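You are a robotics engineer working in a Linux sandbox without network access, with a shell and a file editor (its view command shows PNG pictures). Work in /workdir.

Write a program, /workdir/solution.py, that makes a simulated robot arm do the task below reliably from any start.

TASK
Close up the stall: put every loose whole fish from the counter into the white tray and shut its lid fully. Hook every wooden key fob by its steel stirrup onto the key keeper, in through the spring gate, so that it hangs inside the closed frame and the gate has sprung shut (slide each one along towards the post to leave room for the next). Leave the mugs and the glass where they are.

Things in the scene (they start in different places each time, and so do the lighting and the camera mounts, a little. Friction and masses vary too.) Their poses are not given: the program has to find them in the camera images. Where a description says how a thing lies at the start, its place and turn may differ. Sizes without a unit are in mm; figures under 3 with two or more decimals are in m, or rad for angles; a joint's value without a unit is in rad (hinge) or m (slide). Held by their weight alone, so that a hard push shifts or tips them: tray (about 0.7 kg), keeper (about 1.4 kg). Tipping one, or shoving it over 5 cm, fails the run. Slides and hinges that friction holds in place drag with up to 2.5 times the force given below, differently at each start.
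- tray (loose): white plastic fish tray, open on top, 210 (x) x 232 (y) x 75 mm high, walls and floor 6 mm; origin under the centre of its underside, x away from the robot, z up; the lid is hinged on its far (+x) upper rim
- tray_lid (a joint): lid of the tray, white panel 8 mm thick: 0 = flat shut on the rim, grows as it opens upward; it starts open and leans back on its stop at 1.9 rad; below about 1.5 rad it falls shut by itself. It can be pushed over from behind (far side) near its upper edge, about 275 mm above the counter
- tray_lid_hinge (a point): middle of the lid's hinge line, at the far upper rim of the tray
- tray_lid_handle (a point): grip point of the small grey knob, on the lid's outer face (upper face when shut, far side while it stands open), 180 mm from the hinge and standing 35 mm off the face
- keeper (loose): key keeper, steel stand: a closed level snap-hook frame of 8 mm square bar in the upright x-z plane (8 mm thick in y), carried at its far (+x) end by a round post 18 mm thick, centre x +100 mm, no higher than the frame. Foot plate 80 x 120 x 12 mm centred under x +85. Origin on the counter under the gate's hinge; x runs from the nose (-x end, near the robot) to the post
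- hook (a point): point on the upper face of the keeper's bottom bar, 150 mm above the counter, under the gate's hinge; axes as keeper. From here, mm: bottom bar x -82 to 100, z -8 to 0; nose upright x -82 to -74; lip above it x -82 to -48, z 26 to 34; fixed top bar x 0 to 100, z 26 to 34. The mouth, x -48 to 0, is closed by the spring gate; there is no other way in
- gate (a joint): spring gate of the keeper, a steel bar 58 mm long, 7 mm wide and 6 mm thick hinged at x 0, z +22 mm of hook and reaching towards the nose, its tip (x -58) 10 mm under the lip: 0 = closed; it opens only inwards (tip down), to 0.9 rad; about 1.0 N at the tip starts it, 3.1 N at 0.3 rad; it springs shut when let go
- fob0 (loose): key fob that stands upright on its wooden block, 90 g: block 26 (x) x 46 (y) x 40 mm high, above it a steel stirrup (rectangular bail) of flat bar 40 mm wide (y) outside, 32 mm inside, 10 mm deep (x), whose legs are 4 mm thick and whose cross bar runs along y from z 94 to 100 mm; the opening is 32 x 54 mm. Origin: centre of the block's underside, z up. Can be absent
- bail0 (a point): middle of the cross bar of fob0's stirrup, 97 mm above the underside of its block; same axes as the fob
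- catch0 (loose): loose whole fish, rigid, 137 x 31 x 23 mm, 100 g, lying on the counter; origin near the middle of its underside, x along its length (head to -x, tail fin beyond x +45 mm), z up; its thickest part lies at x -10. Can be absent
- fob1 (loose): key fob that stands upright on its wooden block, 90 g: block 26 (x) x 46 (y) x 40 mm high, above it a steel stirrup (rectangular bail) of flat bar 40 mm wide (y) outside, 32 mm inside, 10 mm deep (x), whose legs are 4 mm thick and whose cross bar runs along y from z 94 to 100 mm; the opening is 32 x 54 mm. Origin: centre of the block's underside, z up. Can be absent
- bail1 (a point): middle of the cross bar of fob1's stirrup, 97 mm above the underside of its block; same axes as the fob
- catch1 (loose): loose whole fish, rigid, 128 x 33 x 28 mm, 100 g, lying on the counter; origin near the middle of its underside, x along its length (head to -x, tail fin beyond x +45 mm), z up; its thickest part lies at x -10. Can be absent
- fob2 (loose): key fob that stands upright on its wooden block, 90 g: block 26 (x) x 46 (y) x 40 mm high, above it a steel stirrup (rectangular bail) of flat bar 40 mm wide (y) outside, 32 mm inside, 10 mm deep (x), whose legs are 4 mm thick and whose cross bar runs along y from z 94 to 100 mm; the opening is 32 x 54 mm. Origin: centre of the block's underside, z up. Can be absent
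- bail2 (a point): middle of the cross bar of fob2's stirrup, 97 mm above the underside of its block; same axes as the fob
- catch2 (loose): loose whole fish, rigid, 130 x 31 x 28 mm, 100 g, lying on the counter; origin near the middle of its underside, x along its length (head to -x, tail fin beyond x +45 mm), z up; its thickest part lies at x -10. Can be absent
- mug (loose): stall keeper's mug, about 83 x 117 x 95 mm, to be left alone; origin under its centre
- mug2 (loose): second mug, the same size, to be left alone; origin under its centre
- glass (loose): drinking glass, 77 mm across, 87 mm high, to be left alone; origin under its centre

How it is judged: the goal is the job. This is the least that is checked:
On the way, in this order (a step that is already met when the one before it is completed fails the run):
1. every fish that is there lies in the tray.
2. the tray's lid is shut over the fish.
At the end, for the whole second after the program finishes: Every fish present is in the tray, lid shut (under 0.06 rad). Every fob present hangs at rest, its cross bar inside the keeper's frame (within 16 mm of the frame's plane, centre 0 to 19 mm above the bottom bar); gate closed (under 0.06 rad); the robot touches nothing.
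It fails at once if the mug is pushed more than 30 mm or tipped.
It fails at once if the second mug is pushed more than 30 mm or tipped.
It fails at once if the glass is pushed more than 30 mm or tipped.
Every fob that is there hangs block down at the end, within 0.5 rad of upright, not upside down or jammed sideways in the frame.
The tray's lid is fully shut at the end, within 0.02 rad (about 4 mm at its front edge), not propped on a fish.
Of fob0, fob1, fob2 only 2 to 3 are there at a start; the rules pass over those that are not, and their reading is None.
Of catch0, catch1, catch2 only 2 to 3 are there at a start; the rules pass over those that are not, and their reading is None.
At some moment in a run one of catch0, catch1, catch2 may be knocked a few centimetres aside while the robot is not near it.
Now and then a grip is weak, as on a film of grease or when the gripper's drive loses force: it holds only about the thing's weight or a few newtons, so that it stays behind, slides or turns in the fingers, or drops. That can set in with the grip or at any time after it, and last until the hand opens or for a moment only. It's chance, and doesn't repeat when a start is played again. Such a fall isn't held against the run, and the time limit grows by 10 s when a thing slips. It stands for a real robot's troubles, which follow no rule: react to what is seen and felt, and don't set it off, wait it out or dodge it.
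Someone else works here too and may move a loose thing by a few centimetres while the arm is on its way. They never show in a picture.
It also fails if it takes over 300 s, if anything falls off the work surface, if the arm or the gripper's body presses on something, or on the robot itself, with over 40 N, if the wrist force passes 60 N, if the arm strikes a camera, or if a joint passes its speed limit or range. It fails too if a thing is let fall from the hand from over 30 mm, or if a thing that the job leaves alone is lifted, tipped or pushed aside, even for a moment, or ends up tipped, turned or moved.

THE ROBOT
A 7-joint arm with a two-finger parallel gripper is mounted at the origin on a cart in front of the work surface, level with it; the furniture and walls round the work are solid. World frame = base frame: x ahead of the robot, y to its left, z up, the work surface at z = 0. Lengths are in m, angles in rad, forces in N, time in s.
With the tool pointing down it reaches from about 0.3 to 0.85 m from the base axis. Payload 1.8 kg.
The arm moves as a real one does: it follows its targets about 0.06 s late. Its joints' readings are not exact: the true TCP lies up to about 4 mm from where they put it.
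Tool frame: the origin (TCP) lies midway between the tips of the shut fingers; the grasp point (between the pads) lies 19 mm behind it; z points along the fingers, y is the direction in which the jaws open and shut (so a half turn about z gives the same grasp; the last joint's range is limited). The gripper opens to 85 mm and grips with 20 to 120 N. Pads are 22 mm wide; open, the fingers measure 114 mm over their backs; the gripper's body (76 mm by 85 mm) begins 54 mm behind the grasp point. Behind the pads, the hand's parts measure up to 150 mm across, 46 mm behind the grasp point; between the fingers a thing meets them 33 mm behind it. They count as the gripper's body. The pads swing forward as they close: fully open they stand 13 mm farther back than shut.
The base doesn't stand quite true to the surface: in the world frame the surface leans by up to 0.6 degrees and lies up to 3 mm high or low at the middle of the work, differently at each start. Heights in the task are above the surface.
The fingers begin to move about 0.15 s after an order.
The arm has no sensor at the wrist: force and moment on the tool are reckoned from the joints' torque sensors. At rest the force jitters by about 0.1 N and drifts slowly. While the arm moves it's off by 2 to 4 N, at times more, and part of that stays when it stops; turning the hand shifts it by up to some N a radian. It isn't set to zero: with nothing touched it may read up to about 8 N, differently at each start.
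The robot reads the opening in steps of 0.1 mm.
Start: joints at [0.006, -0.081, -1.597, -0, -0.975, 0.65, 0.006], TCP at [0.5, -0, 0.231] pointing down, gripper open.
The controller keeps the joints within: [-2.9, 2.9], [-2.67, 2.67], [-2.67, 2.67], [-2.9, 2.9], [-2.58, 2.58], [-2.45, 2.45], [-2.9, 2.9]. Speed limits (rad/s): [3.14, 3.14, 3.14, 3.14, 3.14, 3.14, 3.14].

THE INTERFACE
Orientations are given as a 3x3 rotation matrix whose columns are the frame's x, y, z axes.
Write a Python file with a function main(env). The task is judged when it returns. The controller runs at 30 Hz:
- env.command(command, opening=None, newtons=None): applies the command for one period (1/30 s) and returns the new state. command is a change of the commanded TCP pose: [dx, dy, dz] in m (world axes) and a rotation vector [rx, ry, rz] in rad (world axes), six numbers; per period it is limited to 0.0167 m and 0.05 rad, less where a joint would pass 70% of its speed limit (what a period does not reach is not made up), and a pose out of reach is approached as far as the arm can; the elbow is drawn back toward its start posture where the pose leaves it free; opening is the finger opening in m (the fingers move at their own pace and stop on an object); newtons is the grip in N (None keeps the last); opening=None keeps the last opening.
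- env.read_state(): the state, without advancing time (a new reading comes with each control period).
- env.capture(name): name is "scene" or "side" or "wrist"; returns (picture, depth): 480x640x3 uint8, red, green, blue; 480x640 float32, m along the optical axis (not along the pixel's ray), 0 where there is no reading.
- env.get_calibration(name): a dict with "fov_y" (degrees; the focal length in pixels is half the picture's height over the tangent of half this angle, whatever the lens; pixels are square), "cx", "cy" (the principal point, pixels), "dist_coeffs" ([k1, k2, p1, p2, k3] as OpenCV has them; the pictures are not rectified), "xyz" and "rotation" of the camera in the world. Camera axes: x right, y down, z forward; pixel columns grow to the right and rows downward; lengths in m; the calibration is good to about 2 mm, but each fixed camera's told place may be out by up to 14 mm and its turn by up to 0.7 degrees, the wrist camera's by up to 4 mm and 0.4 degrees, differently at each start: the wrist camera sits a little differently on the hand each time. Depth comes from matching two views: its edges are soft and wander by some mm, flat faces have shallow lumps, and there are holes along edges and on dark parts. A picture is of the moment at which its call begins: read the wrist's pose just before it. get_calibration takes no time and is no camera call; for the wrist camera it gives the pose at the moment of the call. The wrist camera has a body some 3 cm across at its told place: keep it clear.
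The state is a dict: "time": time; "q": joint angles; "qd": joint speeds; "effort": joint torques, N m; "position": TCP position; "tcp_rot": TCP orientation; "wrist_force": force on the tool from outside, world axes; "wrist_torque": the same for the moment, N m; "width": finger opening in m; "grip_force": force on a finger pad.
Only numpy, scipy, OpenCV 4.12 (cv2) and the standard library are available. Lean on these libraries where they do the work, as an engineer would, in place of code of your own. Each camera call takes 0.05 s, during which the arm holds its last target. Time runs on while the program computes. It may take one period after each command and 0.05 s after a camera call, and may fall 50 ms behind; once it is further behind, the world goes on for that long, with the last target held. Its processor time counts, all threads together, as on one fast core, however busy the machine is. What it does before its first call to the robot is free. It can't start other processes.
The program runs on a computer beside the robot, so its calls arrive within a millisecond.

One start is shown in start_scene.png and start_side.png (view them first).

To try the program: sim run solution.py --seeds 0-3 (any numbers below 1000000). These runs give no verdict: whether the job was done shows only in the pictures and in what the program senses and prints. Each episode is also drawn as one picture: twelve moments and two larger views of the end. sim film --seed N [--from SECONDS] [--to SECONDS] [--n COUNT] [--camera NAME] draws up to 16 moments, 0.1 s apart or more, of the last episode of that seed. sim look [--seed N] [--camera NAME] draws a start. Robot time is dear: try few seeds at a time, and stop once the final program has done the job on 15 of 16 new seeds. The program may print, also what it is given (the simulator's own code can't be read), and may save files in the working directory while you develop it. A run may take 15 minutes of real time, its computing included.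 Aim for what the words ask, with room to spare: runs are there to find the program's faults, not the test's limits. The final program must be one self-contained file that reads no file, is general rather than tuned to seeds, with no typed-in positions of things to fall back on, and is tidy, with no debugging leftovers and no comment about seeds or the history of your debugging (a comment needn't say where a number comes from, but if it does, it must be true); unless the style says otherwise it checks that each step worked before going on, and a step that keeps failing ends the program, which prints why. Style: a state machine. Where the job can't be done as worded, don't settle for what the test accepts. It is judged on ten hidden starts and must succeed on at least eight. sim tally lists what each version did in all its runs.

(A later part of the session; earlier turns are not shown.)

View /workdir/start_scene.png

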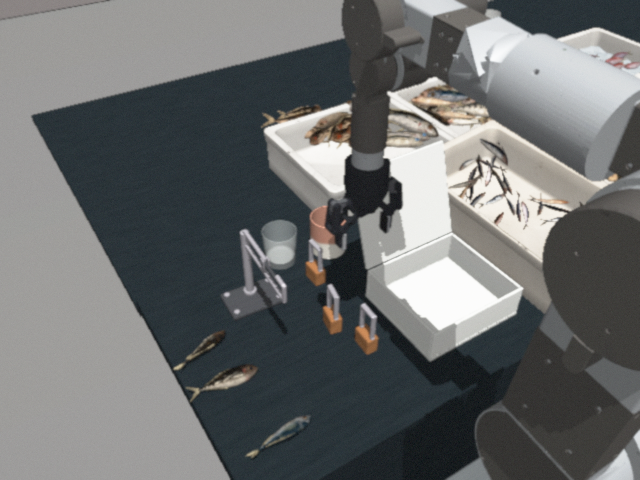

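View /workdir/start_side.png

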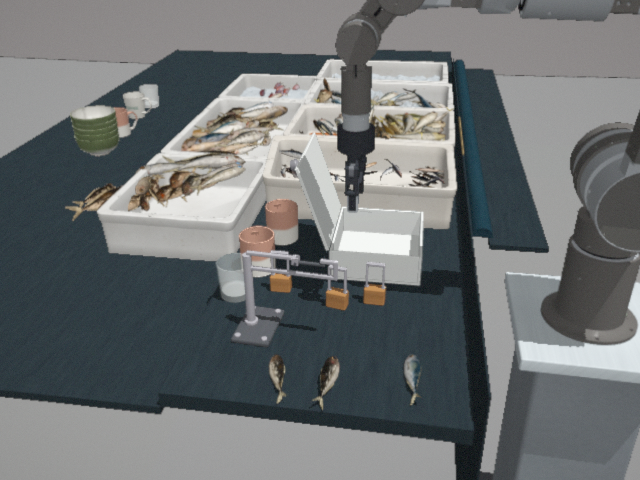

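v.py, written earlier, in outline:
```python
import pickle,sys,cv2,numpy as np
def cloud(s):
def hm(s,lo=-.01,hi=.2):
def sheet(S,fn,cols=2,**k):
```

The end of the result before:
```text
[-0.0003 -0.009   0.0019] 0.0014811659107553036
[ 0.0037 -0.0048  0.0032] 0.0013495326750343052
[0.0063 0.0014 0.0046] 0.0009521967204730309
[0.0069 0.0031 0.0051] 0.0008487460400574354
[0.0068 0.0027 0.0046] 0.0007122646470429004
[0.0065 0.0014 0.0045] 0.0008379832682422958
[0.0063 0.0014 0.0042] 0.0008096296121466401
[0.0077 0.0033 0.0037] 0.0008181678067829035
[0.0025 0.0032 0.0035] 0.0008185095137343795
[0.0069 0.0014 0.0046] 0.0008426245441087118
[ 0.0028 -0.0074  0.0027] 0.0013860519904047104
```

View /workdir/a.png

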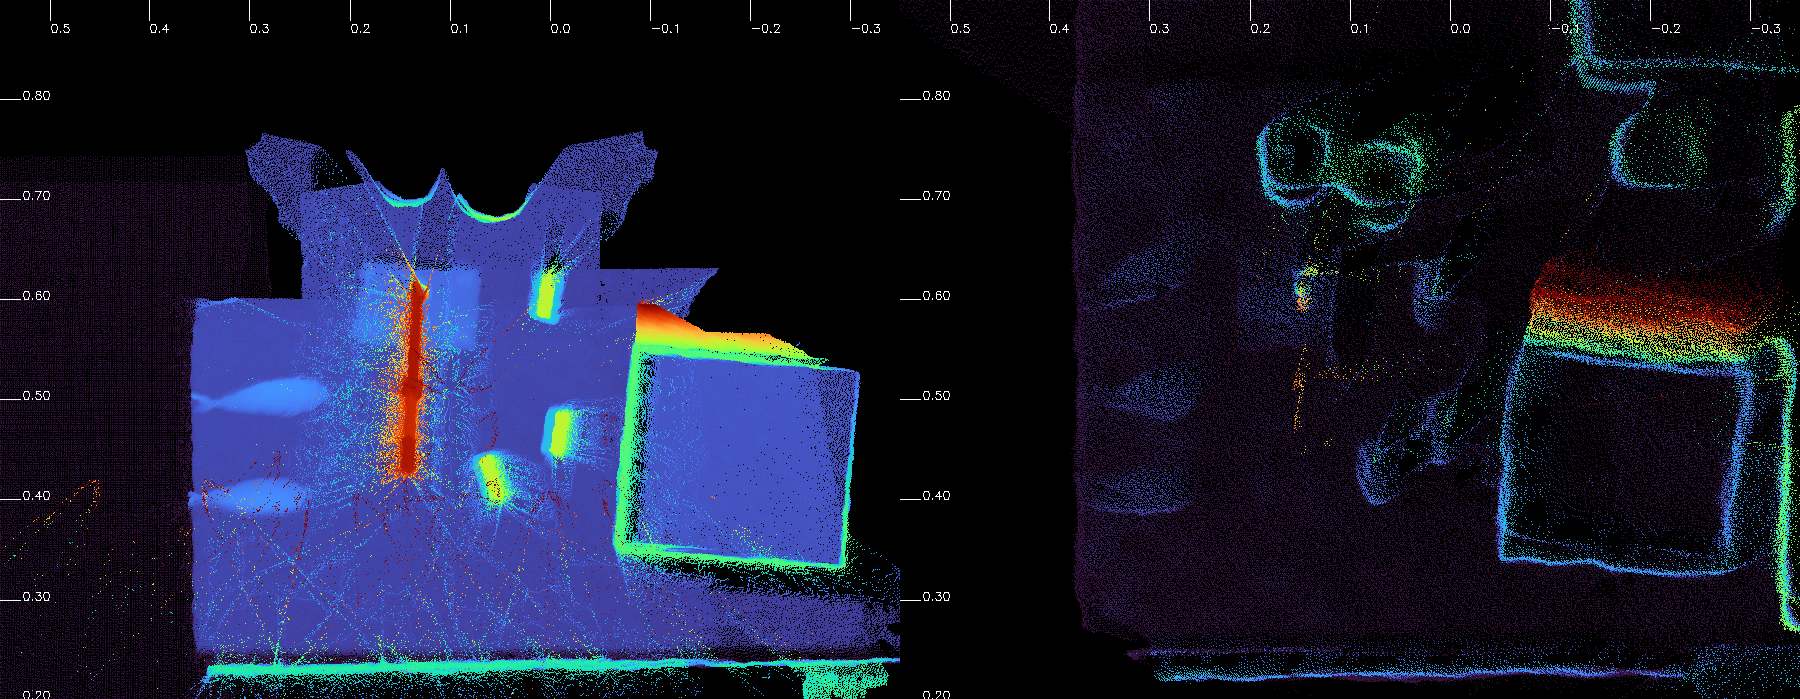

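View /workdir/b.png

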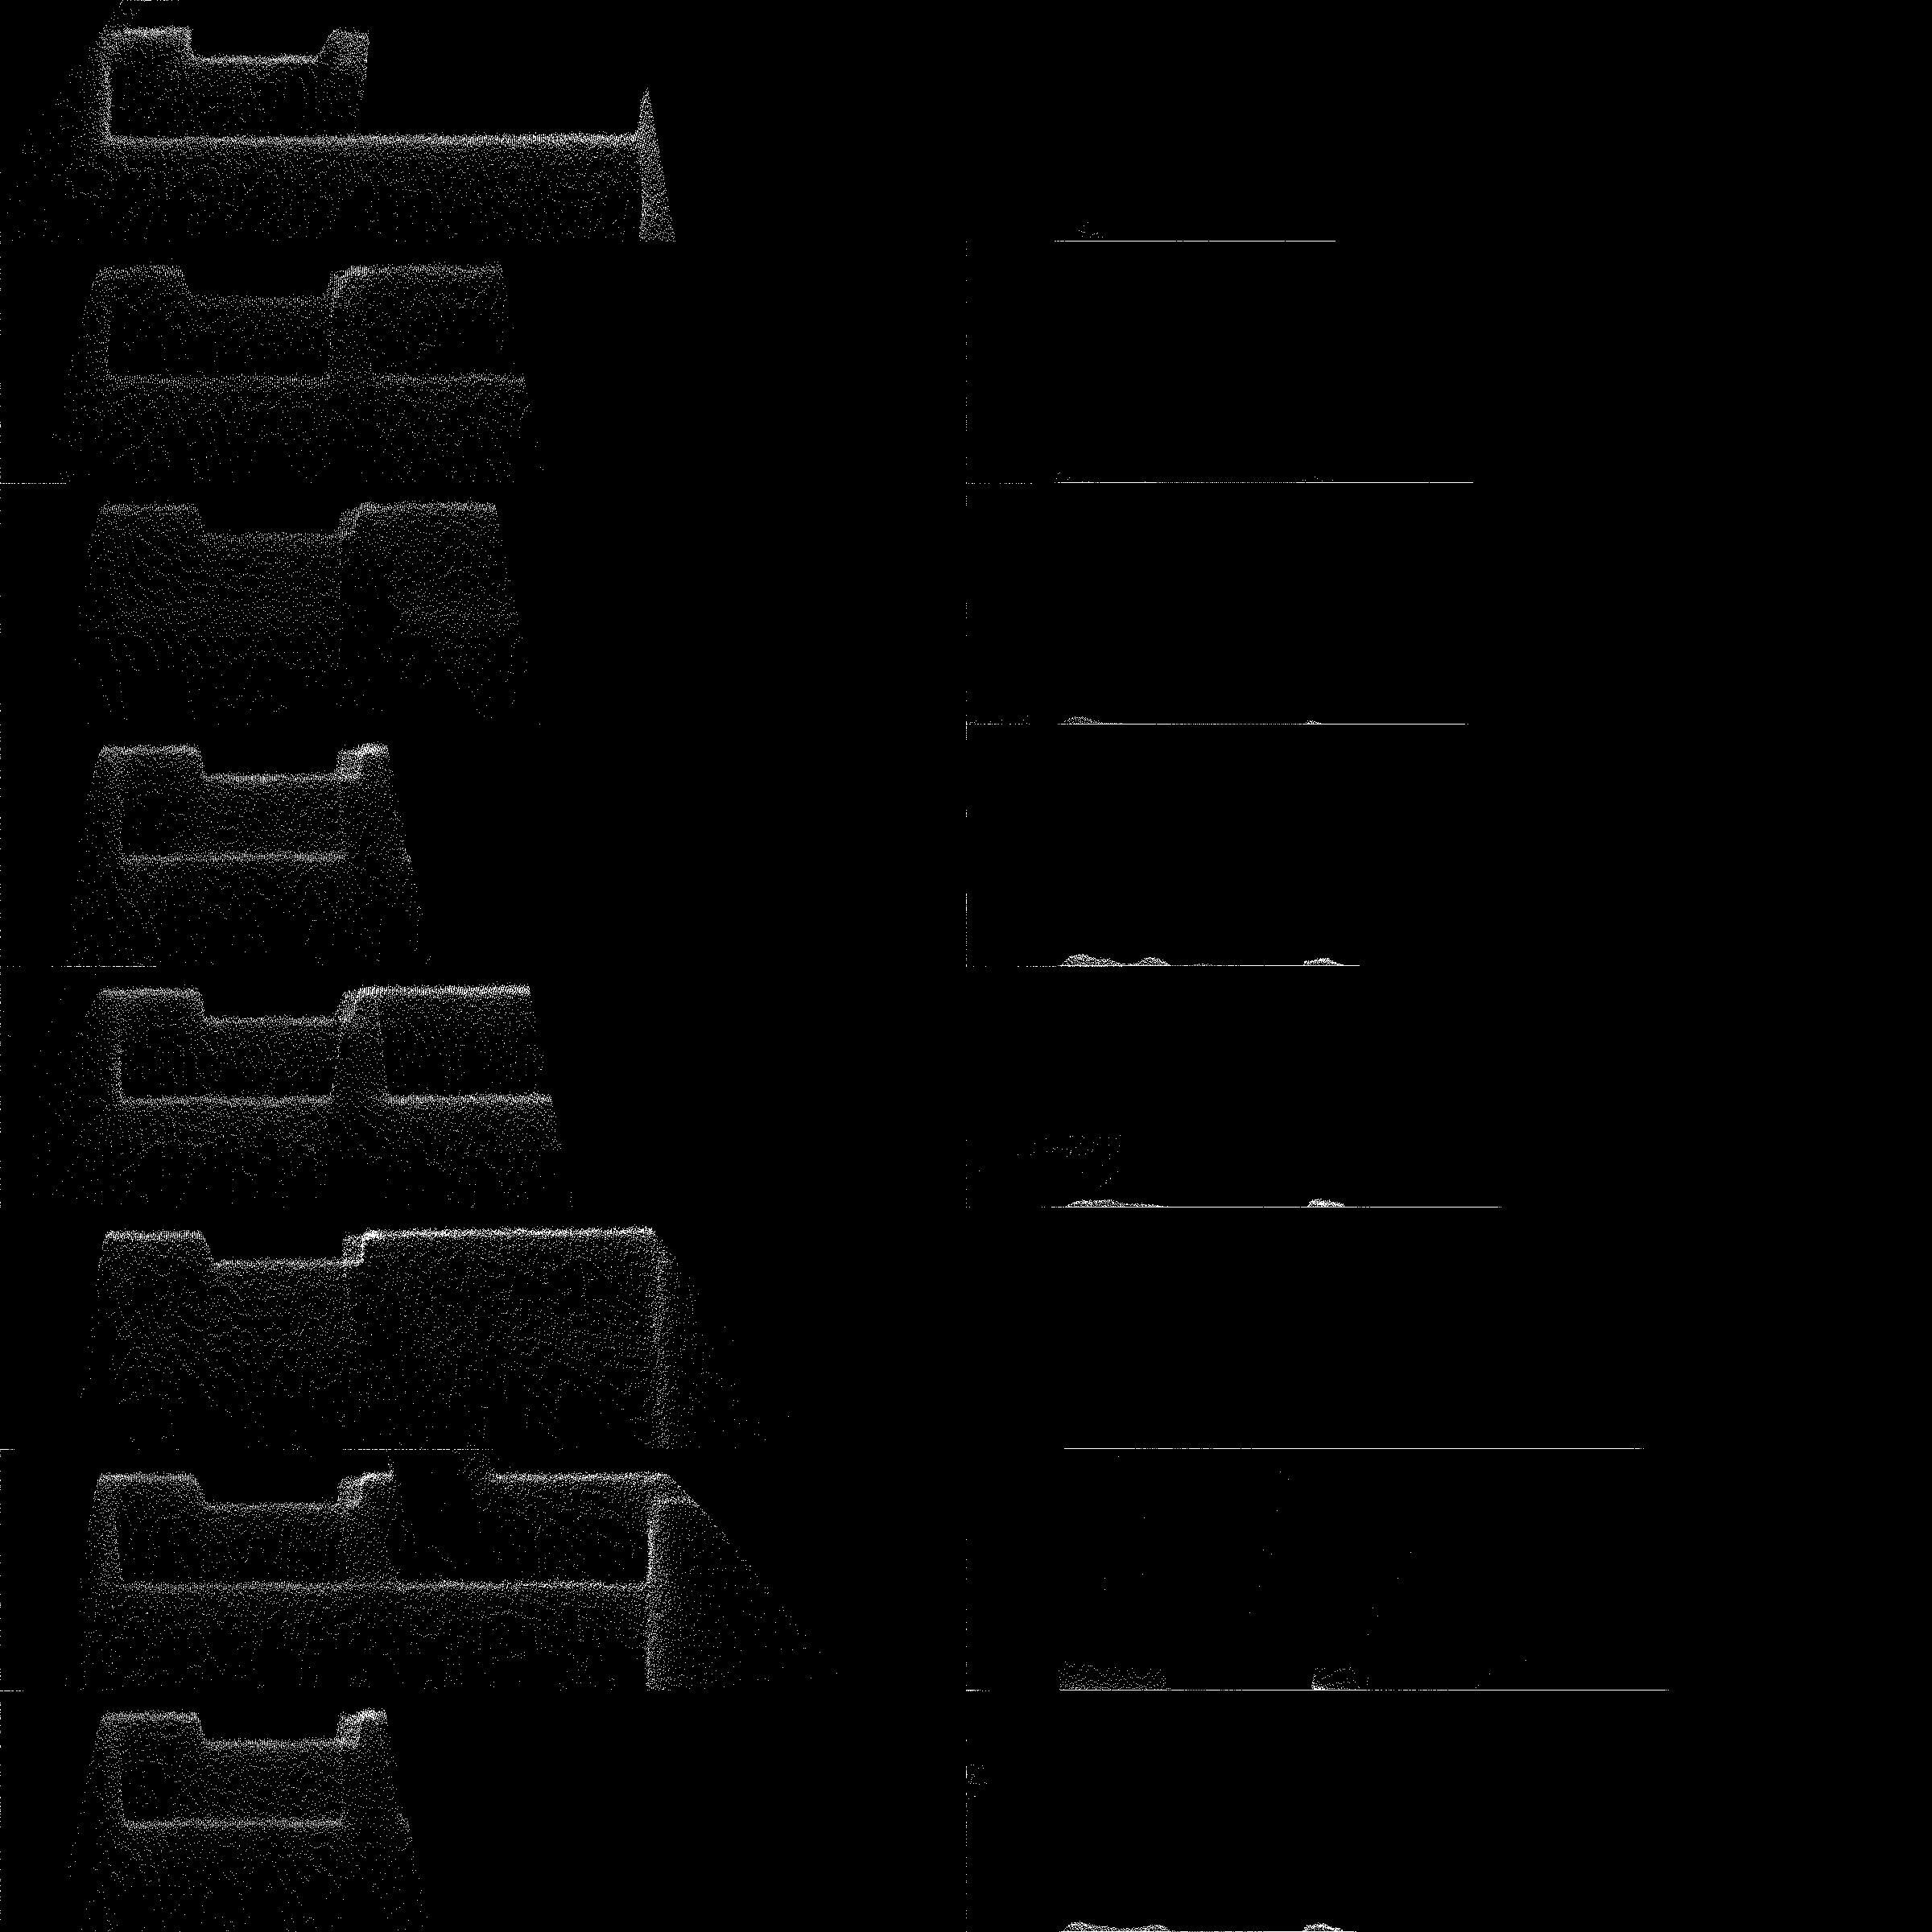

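```bash
cd /workdir; python3 -c "
from v import *
import glob
np.set_printoptions(precision=4,suppress=True,linewidth=200)
S=pickle.load(open(glob.glob('d/ex1*')[0],'rb'))
W=[s for s in S if s['n']=='wrist']
V=[]
for s in (W[0],W[9],W[10]):
  d=s['d'];rng=cv2.dilate(d,np.ones((3,3)))-cv2.erode(np.where(d>0,d,9).astype('f4'),np.ones((3,3)))
  P=cloud(s)[(d>0)&(rng<.03*d)];T=(P-s['st']['position'])@s['st']['tcp_rot'];T=T[(T[:,2]<.01)&(abs(T[:,0])<.05)]
  im=np.zeros((500,1400,3),np.uint8)
  c=cv2.applyColorMap((np.clip((T[:,0]+.02)/.06,0,1)*255).astype('u1')[:,None],cv2.COLORMAP_TURBO)[:,0]
  r=np.clip(((T[:,2]+.09)*5000).astype(int),0,499)
  im[r,np.clip((T[:,1]*5000+450).astype(int),0,899)]=c
  im[r,np.clip((T[:,0]*5000+1150).astype(int),0,1399)]=c
  for z in range(0,500,50): im[z,::8]=255
  for z in range(0,1400,50): im[::8,z]=255
  V.append(im)
cv2.imwrite('a.png',np.vstack(V))
V=[]
for k in (2,5,6,7):
  s=W[k];d=s['d'];rng=cv2.dilate(d,np.ones((3,3)))-cv2.erode(np.where(d>0,d,9).astype('f4'),np.ones((3,3)))
  P=cloud(s);ok=(d>0)&(rng<.03*d);im=s['im'][...,::-1].copy()
  m=(ok&(P[...,2]>.184)&(P[...,2]<.195)).astype('u1')
  im=cv2.resize(im,None,fx=3,fy=3,interpolation=cv2.INTER_CUBIC);m=cv2.resize(m,None,fx=3,fy=3,interpolation=cv2.INTER_NEAREST)
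  cv2.drawContours(im,cv2.findContours(m,cv2.RETR_EXTERNAL,cv2.CHAIN_APPROX_NONE)[0],-1,(0,0,255))
  V.append(im[0:950,1150:1650] if k!=7 else np.rot90(im[300:800,700:1650]))
cv2.imwrite('b.png',np.hstack(V))
"
```

View /workdir/a.png

View /workdir/b.png

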